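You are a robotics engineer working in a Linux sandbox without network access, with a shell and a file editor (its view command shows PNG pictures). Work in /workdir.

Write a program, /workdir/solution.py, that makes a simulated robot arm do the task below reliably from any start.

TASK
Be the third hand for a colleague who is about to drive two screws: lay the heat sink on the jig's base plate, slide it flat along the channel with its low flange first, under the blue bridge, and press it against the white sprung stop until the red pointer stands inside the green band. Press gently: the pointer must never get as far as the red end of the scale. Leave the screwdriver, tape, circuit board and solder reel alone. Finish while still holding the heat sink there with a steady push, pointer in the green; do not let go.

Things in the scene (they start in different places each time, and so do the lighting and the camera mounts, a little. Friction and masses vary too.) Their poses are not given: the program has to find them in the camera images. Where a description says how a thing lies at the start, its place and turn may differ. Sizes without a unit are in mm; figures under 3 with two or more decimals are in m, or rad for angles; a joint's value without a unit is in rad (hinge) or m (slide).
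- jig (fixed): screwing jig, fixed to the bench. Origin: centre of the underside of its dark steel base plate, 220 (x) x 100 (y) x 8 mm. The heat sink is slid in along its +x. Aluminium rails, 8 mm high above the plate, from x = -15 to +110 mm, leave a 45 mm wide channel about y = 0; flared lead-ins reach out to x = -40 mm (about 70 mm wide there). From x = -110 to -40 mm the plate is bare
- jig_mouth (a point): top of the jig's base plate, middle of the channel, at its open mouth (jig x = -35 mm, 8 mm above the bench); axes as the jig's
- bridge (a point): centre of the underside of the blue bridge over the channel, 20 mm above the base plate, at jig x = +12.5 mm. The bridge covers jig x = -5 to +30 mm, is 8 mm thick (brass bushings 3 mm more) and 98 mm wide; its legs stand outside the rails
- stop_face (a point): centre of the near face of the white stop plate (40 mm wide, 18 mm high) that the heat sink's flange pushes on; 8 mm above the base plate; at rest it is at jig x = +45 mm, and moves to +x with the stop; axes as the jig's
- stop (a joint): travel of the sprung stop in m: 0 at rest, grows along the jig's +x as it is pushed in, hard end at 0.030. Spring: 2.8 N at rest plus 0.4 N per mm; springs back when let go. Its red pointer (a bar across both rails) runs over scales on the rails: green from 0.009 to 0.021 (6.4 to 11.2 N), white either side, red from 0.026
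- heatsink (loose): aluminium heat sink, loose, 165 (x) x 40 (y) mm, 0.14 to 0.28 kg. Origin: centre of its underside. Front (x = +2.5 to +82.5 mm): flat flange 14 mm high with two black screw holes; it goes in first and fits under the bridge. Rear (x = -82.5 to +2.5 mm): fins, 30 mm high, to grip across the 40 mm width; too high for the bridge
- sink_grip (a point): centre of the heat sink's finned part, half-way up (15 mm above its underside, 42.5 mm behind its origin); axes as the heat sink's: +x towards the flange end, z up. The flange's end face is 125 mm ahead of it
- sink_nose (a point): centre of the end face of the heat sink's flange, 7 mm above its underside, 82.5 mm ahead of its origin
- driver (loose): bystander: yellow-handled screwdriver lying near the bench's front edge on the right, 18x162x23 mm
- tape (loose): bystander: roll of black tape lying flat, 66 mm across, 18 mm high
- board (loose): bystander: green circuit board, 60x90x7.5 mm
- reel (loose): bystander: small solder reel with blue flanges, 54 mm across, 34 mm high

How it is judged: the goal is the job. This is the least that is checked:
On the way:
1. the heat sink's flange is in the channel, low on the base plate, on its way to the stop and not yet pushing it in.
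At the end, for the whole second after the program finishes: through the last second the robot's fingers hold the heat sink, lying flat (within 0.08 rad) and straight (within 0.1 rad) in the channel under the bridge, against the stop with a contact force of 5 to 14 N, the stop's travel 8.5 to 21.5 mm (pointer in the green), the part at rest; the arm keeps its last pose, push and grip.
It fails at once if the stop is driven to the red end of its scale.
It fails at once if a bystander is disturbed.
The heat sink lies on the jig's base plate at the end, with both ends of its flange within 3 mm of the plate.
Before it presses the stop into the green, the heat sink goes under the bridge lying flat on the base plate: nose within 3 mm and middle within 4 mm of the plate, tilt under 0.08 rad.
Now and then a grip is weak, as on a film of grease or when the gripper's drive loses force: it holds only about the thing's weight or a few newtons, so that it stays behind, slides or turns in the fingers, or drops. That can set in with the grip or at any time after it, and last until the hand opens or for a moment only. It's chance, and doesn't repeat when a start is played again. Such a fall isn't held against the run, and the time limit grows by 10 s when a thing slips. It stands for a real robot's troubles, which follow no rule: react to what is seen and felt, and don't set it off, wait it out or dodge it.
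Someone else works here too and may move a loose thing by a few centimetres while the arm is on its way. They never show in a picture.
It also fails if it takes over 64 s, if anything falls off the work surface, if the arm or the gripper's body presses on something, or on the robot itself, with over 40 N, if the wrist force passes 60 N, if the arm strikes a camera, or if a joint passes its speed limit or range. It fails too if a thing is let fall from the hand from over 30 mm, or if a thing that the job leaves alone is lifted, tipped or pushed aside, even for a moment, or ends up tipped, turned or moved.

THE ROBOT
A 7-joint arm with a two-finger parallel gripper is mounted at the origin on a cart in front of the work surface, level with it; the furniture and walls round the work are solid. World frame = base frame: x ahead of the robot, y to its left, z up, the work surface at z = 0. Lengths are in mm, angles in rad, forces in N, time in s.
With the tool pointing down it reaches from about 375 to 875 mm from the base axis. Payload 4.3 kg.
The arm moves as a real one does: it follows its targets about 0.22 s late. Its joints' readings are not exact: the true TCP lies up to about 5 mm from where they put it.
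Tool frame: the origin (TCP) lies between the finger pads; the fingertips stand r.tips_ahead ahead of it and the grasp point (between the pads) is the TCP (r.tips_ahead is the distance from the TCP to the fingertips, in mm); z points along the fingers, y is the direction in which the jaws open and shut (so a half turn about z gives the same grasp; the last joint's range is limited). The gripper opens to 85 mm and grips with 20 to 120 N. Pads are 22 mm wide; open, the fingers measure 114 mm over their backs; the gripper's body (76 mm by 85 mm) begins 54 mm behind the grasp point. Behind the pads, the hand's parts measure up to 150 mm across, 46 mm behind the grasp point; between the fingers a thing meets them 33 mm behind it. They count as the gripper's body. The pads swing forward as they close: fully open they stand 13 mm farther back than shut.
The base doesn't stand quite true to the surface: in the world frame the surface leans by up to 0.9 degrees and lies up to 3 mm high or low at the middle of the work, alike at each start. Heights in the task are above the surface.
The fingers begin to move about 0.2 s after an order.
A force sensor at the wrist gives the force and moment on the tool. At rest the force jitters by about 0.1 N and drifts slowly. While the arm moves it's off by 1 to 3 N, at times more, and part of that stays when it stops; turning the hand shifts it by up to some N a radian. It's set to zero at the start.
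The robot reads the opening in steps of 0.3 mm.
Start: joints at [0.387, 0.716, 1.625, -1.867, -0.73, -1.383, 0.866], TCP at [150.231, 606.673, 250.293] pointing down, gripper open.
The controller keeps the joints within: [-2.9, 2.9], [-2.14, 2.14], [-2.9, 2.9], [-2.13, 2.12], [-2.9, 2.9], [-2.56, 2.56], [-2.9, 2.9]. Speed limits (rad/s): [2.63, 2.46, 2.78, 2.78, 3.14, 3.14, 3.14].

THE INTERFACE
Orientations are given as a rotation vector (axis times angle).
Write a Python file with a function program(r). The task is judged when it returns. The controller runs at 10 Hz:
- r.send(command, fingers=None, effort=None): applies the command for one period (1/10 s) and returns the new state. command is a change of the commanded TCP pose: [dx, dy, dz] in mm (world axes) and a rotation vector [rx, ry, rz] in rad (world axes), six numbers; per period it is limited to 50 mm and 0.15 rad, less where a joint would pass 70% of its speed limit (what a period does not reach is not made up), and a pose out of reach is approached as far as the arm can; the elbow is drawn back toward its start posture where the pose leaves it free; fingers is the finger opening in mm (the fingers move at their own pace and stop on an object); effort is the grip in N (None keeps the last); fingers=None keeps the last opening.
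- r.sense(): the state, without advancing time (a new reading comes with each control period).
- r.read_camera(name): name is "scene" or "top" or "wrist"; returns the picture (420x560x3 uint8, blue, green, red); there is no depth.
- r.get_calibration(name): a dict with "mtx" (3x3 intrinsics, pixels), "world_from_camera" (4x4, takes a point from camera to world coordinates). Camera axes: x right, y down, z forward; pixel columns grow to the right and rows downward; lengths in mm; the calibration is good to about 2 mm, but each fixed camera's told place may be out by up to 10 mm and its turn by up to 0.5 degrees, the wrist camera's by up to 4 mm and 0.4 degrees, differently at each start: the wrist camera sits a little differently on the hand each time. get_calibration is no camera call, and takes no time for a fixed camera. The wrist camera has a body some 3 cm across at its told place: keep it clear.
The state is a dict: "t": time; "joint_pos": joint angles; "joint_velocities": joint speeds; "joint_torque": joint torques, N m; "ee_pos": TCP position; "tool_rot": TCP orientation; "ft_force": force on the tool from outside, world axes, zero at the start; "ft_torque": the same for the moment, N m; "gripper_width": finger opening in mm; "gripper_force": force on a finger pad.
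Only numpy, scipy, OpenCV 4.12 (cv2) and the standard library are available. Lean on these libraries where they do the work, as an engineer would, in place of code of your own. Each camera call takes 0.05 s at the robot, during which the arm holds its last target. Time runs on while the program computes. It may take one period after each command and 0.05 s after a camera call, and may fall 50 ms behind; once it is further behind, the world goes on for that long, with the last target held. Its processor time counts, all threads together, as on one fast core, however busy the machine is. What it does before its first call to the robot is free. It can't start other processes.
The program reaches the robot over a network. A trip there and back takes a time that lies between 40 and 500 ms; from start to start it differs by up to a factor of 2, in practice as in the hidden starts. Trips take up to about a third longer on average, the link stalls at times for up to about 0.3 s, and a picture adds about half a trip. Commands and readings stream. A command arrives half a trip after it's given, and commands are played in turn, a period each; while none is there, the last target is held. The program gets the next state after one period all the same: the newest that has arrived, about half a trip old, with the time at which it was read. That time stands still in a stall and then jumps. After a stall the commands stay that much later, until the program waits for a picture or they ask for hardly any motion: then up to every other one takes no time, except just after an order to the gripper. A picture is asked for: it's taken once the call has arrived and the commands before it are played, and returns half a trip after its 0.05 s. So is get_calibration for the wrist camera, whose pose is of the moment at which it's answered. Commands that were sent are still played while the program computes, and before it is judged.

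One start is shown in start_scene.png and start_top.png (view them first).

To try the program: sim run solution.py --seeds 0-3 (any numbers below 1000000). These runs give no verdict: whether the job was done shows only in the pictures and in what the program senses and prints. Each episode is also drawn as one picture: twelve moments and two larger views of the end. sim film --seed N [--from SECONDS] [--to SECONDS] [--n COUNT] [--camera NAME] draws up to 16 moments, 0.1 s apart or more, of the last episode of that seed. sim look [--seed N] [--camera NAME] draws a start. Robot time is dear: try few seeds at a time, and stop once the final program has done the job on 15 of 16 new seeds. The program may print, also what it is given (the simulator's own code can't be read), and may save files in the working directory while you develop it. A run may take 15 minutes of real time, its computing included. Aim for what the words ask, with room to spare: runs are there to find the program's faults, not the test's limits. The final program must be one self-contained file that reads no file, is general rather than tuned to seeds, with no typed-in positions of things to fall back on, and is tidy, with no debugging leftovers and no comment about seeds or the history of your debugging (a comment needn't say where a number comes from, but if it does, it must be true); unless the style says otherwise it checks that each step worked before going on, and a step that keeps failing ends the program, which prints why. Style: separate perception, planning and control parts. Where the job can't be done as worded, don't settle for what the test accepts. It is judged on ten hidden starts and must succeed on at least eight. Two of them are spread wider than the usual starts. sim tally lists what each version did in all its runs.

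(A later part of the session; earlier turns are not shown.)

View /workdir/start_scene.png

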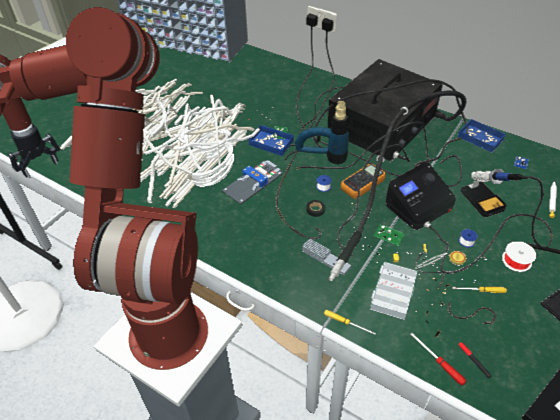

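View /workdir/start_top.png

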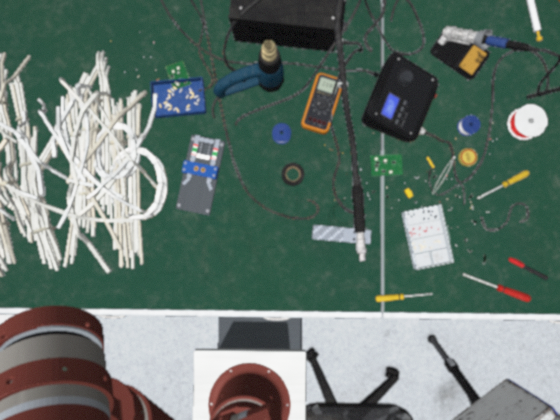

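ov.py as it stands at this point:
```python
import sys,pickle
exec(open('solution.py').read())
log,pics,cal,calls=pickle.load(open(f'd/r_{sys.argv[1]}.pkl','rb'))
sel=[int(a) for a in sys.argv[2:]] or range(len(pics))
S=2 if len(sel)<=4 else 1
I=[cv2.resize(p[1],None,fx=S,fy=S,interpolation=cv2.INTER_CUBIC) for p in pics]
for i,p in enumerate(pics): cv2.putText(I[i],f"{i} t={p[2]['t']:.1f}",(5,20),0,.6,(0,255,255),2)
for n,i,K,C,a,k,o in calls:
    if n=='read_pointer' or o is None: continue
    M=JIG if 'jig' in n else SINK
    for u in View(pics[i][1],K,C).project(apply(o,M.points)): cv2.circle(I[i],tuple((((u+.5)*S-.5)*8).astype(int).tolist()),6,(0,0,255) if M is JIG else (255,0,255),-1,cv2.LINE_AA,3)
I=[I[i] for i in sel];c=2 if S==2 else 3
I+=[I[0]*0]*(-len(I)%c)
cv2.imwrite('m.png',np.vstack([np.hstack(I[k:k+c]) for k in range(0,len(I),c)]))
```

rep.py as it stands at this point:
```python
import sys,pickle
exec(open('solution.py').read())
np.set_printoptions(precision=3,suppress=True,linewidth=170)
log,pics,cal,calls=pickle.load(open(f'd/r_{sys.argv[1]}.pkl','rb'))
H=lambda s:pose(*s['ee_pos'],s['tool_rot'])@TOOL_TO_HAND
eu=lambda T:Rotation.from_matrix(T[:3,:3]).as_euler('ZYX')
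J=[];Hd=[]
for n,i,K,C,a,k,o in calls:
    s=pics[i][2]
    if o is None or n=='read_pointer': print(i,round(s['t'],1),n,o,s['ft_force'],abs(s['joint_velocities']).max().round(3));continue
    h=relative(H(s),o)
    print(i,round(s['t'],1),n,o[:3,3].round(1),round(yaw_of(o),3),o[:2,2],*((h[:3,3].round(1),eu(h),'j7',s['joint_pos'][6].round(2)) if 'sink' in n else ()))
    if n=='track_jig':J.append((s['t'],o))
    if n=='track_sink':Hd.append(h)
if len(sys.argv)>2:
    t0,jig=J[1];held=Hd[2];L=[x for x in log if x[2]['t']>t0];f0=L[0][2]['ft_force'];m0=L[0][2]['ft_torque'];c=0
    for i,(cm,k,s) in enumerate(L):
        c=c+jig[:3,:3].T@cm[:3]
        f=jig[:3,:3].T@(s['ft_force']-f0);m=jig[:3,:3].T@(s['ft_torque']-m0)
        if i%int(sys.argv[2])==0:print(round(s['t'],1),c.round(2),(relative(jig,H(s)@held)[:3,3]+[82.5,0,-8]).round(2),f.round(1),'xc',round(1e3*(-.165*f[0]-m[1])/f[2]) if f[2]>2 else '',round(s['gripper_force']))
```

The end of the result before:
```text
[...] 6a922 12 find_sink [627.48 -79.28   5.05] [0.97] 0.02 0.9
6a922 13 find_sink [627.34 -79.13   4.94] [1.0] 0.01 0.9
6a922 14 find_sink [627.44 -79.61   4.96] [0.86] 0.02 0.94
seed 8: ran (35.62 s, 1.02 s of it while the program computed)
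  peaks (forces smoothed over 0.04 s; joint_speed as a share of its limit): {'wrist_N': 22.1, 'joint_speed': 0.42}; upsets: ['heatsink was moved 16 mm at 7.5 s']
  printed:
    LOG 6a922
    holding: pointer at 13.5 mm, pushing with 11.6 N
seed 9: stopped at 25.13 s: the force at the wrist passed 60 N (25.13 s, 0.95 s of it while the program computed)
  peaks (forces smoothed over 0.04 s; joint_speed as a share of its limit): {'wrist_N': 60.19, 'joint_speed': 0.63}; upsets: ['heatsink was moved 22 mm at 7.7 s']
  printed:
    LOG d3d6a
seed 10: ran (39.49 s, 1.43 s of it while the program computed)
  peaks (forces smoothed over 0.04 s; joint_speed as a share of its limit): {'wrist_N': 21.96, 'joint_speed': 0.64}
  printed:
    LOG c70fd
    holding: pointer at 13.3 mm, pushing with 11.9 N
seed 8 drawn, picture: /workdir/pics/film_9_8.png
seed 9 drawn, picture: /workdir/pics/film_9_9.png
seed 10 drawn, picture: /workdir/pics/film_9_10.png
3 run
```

```bash
cd /workdir; python3 rep.py d3d6a; sed -i 's/t0,jig=J\[1\];held=Hd\[2\]/q=int(sys.argv[3]) if len(sys.argv)>3 else 1;t0,jig=J[q];held=Hd[min(q+1,len(Hd)-1)]/' rep.py; python3 rep.py d3d6a 1 0 | tail -32; python3 rep.py c70fd 3;python3 rep.py 6a922 3; python3 ov.py c70fd
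```

View /workdir/pics/film_9_9.png

View /workdir/m.png

```text
1 6.4 find_jig [594.8 102.9   4.8] 0.182 [-0.012 -0.002]
2 9.2 find_sink [ 418.9 -156.4    3.5] 0.937 [-0.009 -0.006] [   8.5   -1.  -146.5] [ 0.709 -0.011 -0.005] j7 -0.39
3 11.5 find_sink [ 418.5 -156.5    2.9] 0.937 [-0.009  0.   ] [ 15.8   2.5 -70.8] [0.001 0.005 0.002] j7 -1.22
4 13.6 find_sink [ 419.1 -156.5    3.4] 0.935 [-0.002  0.002] [ 17.3  -1.  -27.6] [-0.002  0.009  0.004] j7 -1.26
5 16.4 track_sink [ 418.8 -156.1   54. ] 0.935 [-0.01  -0.003] [ 17.5  -0.7 -28.1] [-0.002  0.     0.   ] j7 -1.26
6 20.2 track_sink [481.8  81.8  55.9] 0.182 [-0.012 -0.001] [ 17.4  -0.7 -28.2] [-0.002  0.     0.   ] j7 -0.09
6 20.2 track_jig [594.4 103.3   3.7] 0.182 [-0.011 -0.002]
7 22.1 track_sink [481.9  82.7  16.8] 0.182 [-0.012 -0.003] [ 17.5  -0.7 -28.2] [-0.001  0.     0.   ] j7 -0.1
7 22.1 track_jig [594.2 103.3   3.7] 0.183 [-0.009 -0.002]
21.3 [ -0.48   0.73 -39.45] [-32.2  -0.5  16.6] [-0.2 -0.4  0.1] xc  49
21.4 [ -0.48   0.73 -39.45] [-31.91  -0.33  12.27] [-0.4  0.   0.2] xc  49
21.6 [ -0.48   0.73 -39.45] [-32.11  -0.14   8.82] [-0.4  0.2 -0.3] xc  49
22.2 [ -0.5    0.72 -39.65] [-31.88   0.02   6.17] [-0.2  0.3  0.1] xc  49
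22.3 [ -0.55   0.7  -40.21] [-32.    -0.02   6.  ] [-0.3  0.2  0. ] xc  49
22.4 [ -0.61   0.67 -41.01] [-32.02  -0.02   5.95] [-0.1  0.3  0.1] xc  49
22.5 [ -0.69   0.63 -41.91] [-32.01  -0.02   5.88] [-0.   0.2  0.1] xc  49
22.6 [ -0.76   0.6  -42.72] [-32.07  -0.02   5.6 ] [-0.2  0.1  0.3] xc  49
22.7 [ -0.8    0.58 -43.27] [-32.21  -0.04   5.12] [-0.2 -0.2 -0. ] xc  49
22.8 [ -0.82   0.57 -43.47] [-32.51  -0.09   4.22] [-0.3 -0.1  0.3] xc  49
22.9 [ -0.82   0.57 -43.47] [-32.82  -0.15   3.37] [-0.3 -0.  -0.1] xc  49
23.0 [ -0.82   0.57 -43.47] [-33.14  -0.22   2.48] [-0.2  0.   0.2] xc  49
23.1 [ -0.82   0.57 -43.47] [-33.28  -0.25   2.05] [-0.5 -0.   0.1] xc  49
23.2 [  0.46   0.57 -43.6 ] [-33.32  -0.26   1.83] [-0.2  0.1 -0. ] xc  49
23.3 [  1.75   0.58 -43.72] [-33.29  -0.26   1.81] [-0.1  0.1  0.2] xc  49
23.4 [  3.03   0.58 -43.84] [-33.27  -0.25   1.81] [-0.2  0.1  0. ] xc  49
23.5 [  4.32   0.58 -43.97] [-33.35  -0.23   1.69] [-0.1  0.   0.3] xc  49
23.6 [  5.61   0.58 -44.09] [-33.49  -0.28   1.23] [-0.3  0.1  0. ] xc  49
23.7 [  6.89   0.58 -44.21] [-31.14  -0.31   1.08] [-0.2  0.1  0.2] xc  49
23.8 [  8.18   0.58 -44.34] [-27.86  -0.09   1.26] [-0.1 -0.  -0.1] xc  49
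23.9 [  9.46   0.58 -44.46] [-26.98   0.18   1.28] [-0.2 -0.1  0.1] xc  49
24.0 [ 10.75   0.58 -44.58] [-26.01   0.22   1.16] [-0.1 -0.   0.2] xc  49
24.1 [ 12.03   0.58 -44.71] [-25.19  -0.01   1.1 ] [-0.3 -0.1 -0.1] xc  49
24.2 [ 13.32   0.58 -44.83] [-23.66  -0.02   1.01] [-0.2 -0.  -0.3] xc  49
24.3 [ 14.6    0.58 -44.95] [-22.47  -0.03   0.95] [-0.1  0.1  0.5] xc  49
24.4 [ 15.89   0.59 -45.08] [-21.47  -0.06   0.87] [ 0.1 -0.3  0. ] xc  49
24.5 [ 17.17   0.59 -45.2 ] [-19.85  -0.11   0.7 ] [-0.  -0.1  0.2] xc  49
24.6 [ 18.46   0.59 -45.32] [-18.92  -0.12   0.61] [-0.1  0.  -0. ] xc  49
24.7 [ 19.74   0.59 -45.45] [-17.3   -0.12   0.46] [-0.   0.2  0.1] xc  49
24.8 [ 21.03   0.59 -45.57] [-16.34  -0.13   0.36] [-0.2  0.2  0.3] xc  49
24.9 [ 22.32   0.59 -45.69] [-14.78  -0.14   0.15] [-0.8  0.2  1.5] xc  49
25.0 [ 23.6    0.59 -45.82] [-13.95  -0.31  -0.01] [-8.9  3.5 34.8] xc 1 53
1 5.8 find_jig [613.4  49.6   1.2] -0.163 [-0.006 -0.008]
2 9.0 find_sink [ 459.8 -264.1    0.9] -2.149 [-0.012 -0.012] [  36.8    6.8 -149.6] [-1.956  0.016  0.002] j7 0.04
3 14.0 find_sink [ 466.  -268.1    0.7] -2.148 [-0.013  0.001] [ 17.    7.7 -70.2] [ 0.001 -0.003  0.011] j7 1.96
4 15.6 find_sink [ 464.3 -267.2   -0.4] -2.147 [-0.01  -0.001] [ 18.   -2.4 -70.3] [ 0.    -0.004  0.008] j7 1.99
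5 17.7 find_sink [ 465.9 -268.3    1.1] -2.149 [-0.019 -0.008] [ 16.6   2.1 -27.7] [-0.002  0.008  0.009] j7 2.03
6 21.3 track_sink [ 466.8 -268.5   52.1] -2.15 [-0.007 -0.008] [ 16.6   3.4 -28.1] [-0.002  0.001  0.   ] j7 2.01
7 24.7 track_sink [499.7  67.2  52.9] -0.163 [-0.007 -0.008] [ 16.6   3.4 -28.4] [-0.003  0.001  0.   ] j7 0.69
7 24.7 track_jig [613.7  49.7   0.4] -0.163 [-0.006 -0.008]
8 26.7 track_sink [501.   68.4  13.5] -0.163 [-0.005 -0.008] [ 16.6   3.4 -28.3] [-0.003  0.001  0.001] j7 0.72
8 26.7 track_jig [613.7  49.2   0.3] -0.164 [-0.003 -0.009]
9 34.2 track_jig [613.9  49.3   1.7] -0.163 [-0.003 -0.008]
9 34.2 track_sink [572.1  56.    9.2] -0.16 [-0.003 -0.008] [ 16.7   3.4 -28.1] [-0.003  0.001  0.001] j7 0.7
10 37.1 track_jig [614.1  49.2   1.9] -0.164 [-0.004 -0.008]
10 37.1 read_pointer 13.250000000000014 [-10.35    3.451  13.64 ] 0.001
11 38.0 track_jig [614.1  49.2   1.9] -0.164 [-0.004 -0.009]
11 38.0 read_pointer 13.250000000000014 [-10.588   3.501  13.546] 0.001
26.8 [-0.01 -0.05 -0.23] [-31.85   0.73   5.4 ] [0. 0. 0.] xc  49
27.1 [-0.09 -0.53 -2.55] [-31.81   0.72   5.4 ] [-0.1 -0.1 -0. ] xc  49
27.4 [-0.12 -0.7  -3.41] [-31.43   0.63   4.22] [-0.1  0.1 -0.1] xc  49
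27.7 [ 1.16 -0.7  -3.53] [-31.88   0.13   2.33] [-0.1 -0.1  0.1] xc  49
28.0 [ 5.02 -0.7  -3.89] [-31.84   0.09   2.08] [-0.1  0.1  0.1] xc  49
28.3 [ 8.88 -0.7  -4.25] [-28.22   1.54   1.93] [0.1 0.1 0.4] xc  49
28.6 [12.73 -0.7  -4.61] [-25.15  -0.02   1.41] [-0.1  0.1  0.2] xc  49
28.9 [16.59 -0.7  -4.97] [-21.48  -0.09   1.05] [0.  0.1 0.1] xc  49
29.1 [20.45 -0.7  -5.33] [-18.18   0.04   0.71] [-0.1 -0.   0.1] xc  49
29.5 [24.31 -0.7  -5.69] [-13.92   0.02   0.32] [-0.5  0.2  1.9] xc  49
29.8 [28.16 -0.7  -5.43] [-10.21  -0.07   0.22] [-3.8  0.1 15.3] xc 10 50
30.1 [32.02 -0.7  -5.29] [-6.49 -0.16  0.22] [-4.7  0.  21. ] xc 4 51
30.4 [35.88 -0.7  -5.18] [-2.9  -0.08  0.3 ] [-3.3  0.1 14.5] xc 5 50
30.7 [39.73 -0.7  -5.11] [ 1.46 -0.05  0.36] [-2.6  0.4 10.4] xc 11 50
31.0 [43.59 -0.7  -5.07] [ 5.41 -0.03  0.41] [-2.3  0.3  8.7] xc 15 50
31.3 [47.45 -0.7  -5.04] [ 9.25 -0.02  0.45] [-1.9  0.4  7.5] xc 15 49
31.6 [51.31 -0.7  -5.02] [13.   -0.02  0.48] [-2.1  0.1  7.5] xc 19 49
31.9 [55.16 -0.7  -5.  ] [16.85 -0.03  0.51] [-1.6  0.2  7.7] xc 7 49
32.2 [59.02 -0.7  -4.97] [20.71 -0.03  0.54] [-2.  -0.2  7.8] xc 11 49
32.5 [62.88 -0.7  -4.95] [24.57 -0.04  0.57] [-2.2  0.3  8.2] xc 14 49
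32.7 [66.73 -0.7  -4.92] [27.05 -0.04  0.59] [-2.1  0.2  8.3] xc 10 49
33.1 [70.59 -0.7  -4.89] [32.02  0.05  0.63] [-2.3  0.1  9.3] xc 10 49
34.4 [73.87 -0.7  -4.85] [40.2   0.05  0.72] [-1.9  0.   8.6] xc 5 50
34.7 [76.86 -0.7  -4.82] [40.58 -0.06  0.69] [-2.9  0.2 12.2] xc 5 50
35.0 [79.85 -0.7  -4.78] [43.35  0.08  0.74] [-2.7  0.3 11.2] xc 7 50
35.3 [82.84 -0.7  -4.73] [46.13 -0.04  0.73] [-7.2  0.9 17.2] xc 2 51
35.6 [85.83 -0.7  -4.63] [49.02 -0.05  0.76] [-7.8  0.7 16.7] xc -3 50
35.9 [88.82 -0.7  -4.53] [51.69 -0.07  0.79] [-8.8  0.9 16.6] xc -3 50
36.1 [91.8  -0.7  -4.42] [54.12 -0.09  0.82] [-9.9  1.1 16.7] xc -1 50
1 6.5 find_jig [650.2 116.4   5.1] -0.079 [-0.006  0.001]
2 9.0 find_sink [623.3 -77.7   5.1] -2.343 [-0.009 -0.007] [  40.4   30.4 -144.5] [-2.24   0.012  0.003] j7 0.69
3 12.9 find_sink [627.3 -79.1   4.8] -2.342 [-0.006 -0.007] [ 15.    2.6 -71. ] [ 0.003  0.007 -0.006] j7 2.83
4 14.9 find_sink [627.5 -79.9   5. ] -2.344 [-0.014 -0.004] [ 17.4   0.5 -28.1] [-0.002  0.01   0.002] j7 2.85
5 17.8 track_sink [628.3 -80.6  55.8] -2.348 [-0.005  0.001] [ 17.6   2.1 -28.6] [-0.007 -0.     0.   ] j7 2.8
6 21.4 track_sink [535.8 125.2  56.6] -0.078 [-0.006  0.001] [ 17.5   2.1 -28.8] [-0.006  0.     0.   ] j7 0.99
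6 21.4 track_jig [650.3 116.1   4.3] -0.079 [-0.005  0.001]
7 23.2 track_sink [536.  124.9  17.9] -0.078 [-0.005  0.001] [ 17.5   2.1 -28.8] [-0.006  0.     0.   ] j7 1.04
7 23.2 track_jig [650.4 115.8   4. ] -0.079 [-0.004  0.001]
8 30.8 track_jig [650.4 116.4   5. ] -0.08 [-0.004  0.002]
8 30.8 track_sink [607.4 120.1  12.4] -0.08 [-0.002 -0.001] [ 17.7   2.1 -27.9] [-0.007  0.    -0.   ] j7 0.98
9 33.6 track_jig [650.6 116.4   5.2] -0.08 [-0.004  0.001]
9 33.6 read_pointer 13.400000000000013 [-12.223   4.829  12.889] 0.004
10 34.2 track_jig [650.5 116.4   5.2] -0.08 [-0.004  0.   ]
10 34.2 read_pointer 13.500000000000014 [-12.367   4.688  12.881] 0.001
23.4 [ 0.01  0.   -0.17] [-32.51   0.1    6.05] [0. 0. 0.] xc  49
23.7 [ 0.13  0.   -2.2 ] [-32.5    0.1    5.94] [-0.1  0.1 -0.1] xc  49
24.0 [ 0.26  0.   -4.24] [-32.76  -0.01   4.48] [-0.  -0.2  0. ] xc  49
24.3 [ 0.27  0.   -4.41] [-33.25  -0.2    1.94] [ 0.1 -0.1 -0.1] xc  49
24.6 [ 2.84  0.   -4.65] [-33.27  -0.21   1.33] [ 0.  -0.  -0.2] xc  49
24.9 [ 6.7   0.   -5.01] [-30.26   1.04   1.6 ] [ 0.2 -0.2  0. ] xc  49
25.2 [10.55  0.   -5.37] [-27.23   0.7    0.9 ] [-0.  -0.1 -0.1] xc  49
25.5 [14.41  0.   -5.73] [-22.98   0.39   0.84] [-0.   0.3 -0.3] xc  49
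25.8 [18.27  0.   -6.09] [-19.17   0.12   0.46] [-0.2 -0.1 -0.3] xc  49
26.1 [22.13  0.   -6.45] [-15.74   0.16   0.15] [-0.  -0.1  0.2] xc  49
26.4 [25.98  0.   -6.81] [-11.83   0.24  -0.2 ] [ 0.2 -0.   1. ] xc  49
26.7 [29.84  0.   -7.17] [-9.27  0.13 -0.34] [-0.3  0.1  1.6] xc  49
27.0 [33.7   0.   -6.89] [-5.17  0.29 -0.53] [-3.  -0.2 13.8] xc 13 50
27.3 [37.55  0.   -6.76] [-0.98  0.34 -0.52] [-3.7  0.2 18.9] xc 5 51
27.6 [41.41  0.   -6.66] [ 2.8   0.23 -0.47] [-2.6 -0.1 11.9] xc 13 50
27.9 [45.27  0.   -6.61] [ 6.73  0.11 -0.42] [-1.9 -0.1  7.7] xc 25 50
28.2 [49.13  0.   -6.59] [10.37  0.08 -0.41] [-1.9 -0.3  8.9] xc 19 50
28.5 [52.98  0.   -6.56] [14.18  0.09 -0.4 ] [-2.1 -0.4  9.5] xc 18 50
28.8 [56.84  0.   -6.52] [18.04  0.09 -0.37] [-2.  -0.2  8.2] xc 26 50
29.1 [60.7   0.   -6.49] [22.08  0.05 -0.34] [-1.7  0.   7.4] xc 23 50
29.4 [64.55  0.   -6.47] [25.61  0.1  -0.34] [-2.2 -0.3  9. ] xc 23 50
29.7 [68.41  0.   -6.42] [28.79  0.38 -0.37] [-2.8 -0.5 13.5] xc 15 50
30.0 [72.27  0.   -6.34] [32.16  0.63 -0.37] [-3.3 -0.2 15.6] xc 16 50
31.1 [75.24 -0.   -6.27] [39.17  0.73 -0.3 ] [-2.1  0.6 10.8] xc 23 50
31.4 [78.22 -0.   -6.23] [41.11  0.69 -0.29] [-2.4 -0.4 11. ] xc 25 50
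31.7 [81.19 -0.01 -6.17] [44.12  0.67 -0.26] [-2.2  0.  11.6] xc 20 50
32.0 [84.17 -0.01 -6.09] [46.45  0.65 -0.25] [-6.6 -0.2 15.2] xc 11 50
32.3 [87.14 -0.02 -5.98] [49.1   0.62 -0.23] [-7.9 -0.1 16.4] xc 10 51
32.6 [90.12 -0.02 -5.88] [52.01  0.62 -0.2 ] [-9.4  0.  16.2] xc 12 51
32.9 [93.09 -0.03 -5.78] [54.79  0.6  -0.18] [-10.3   0.1  16.2] xc 10 51
```

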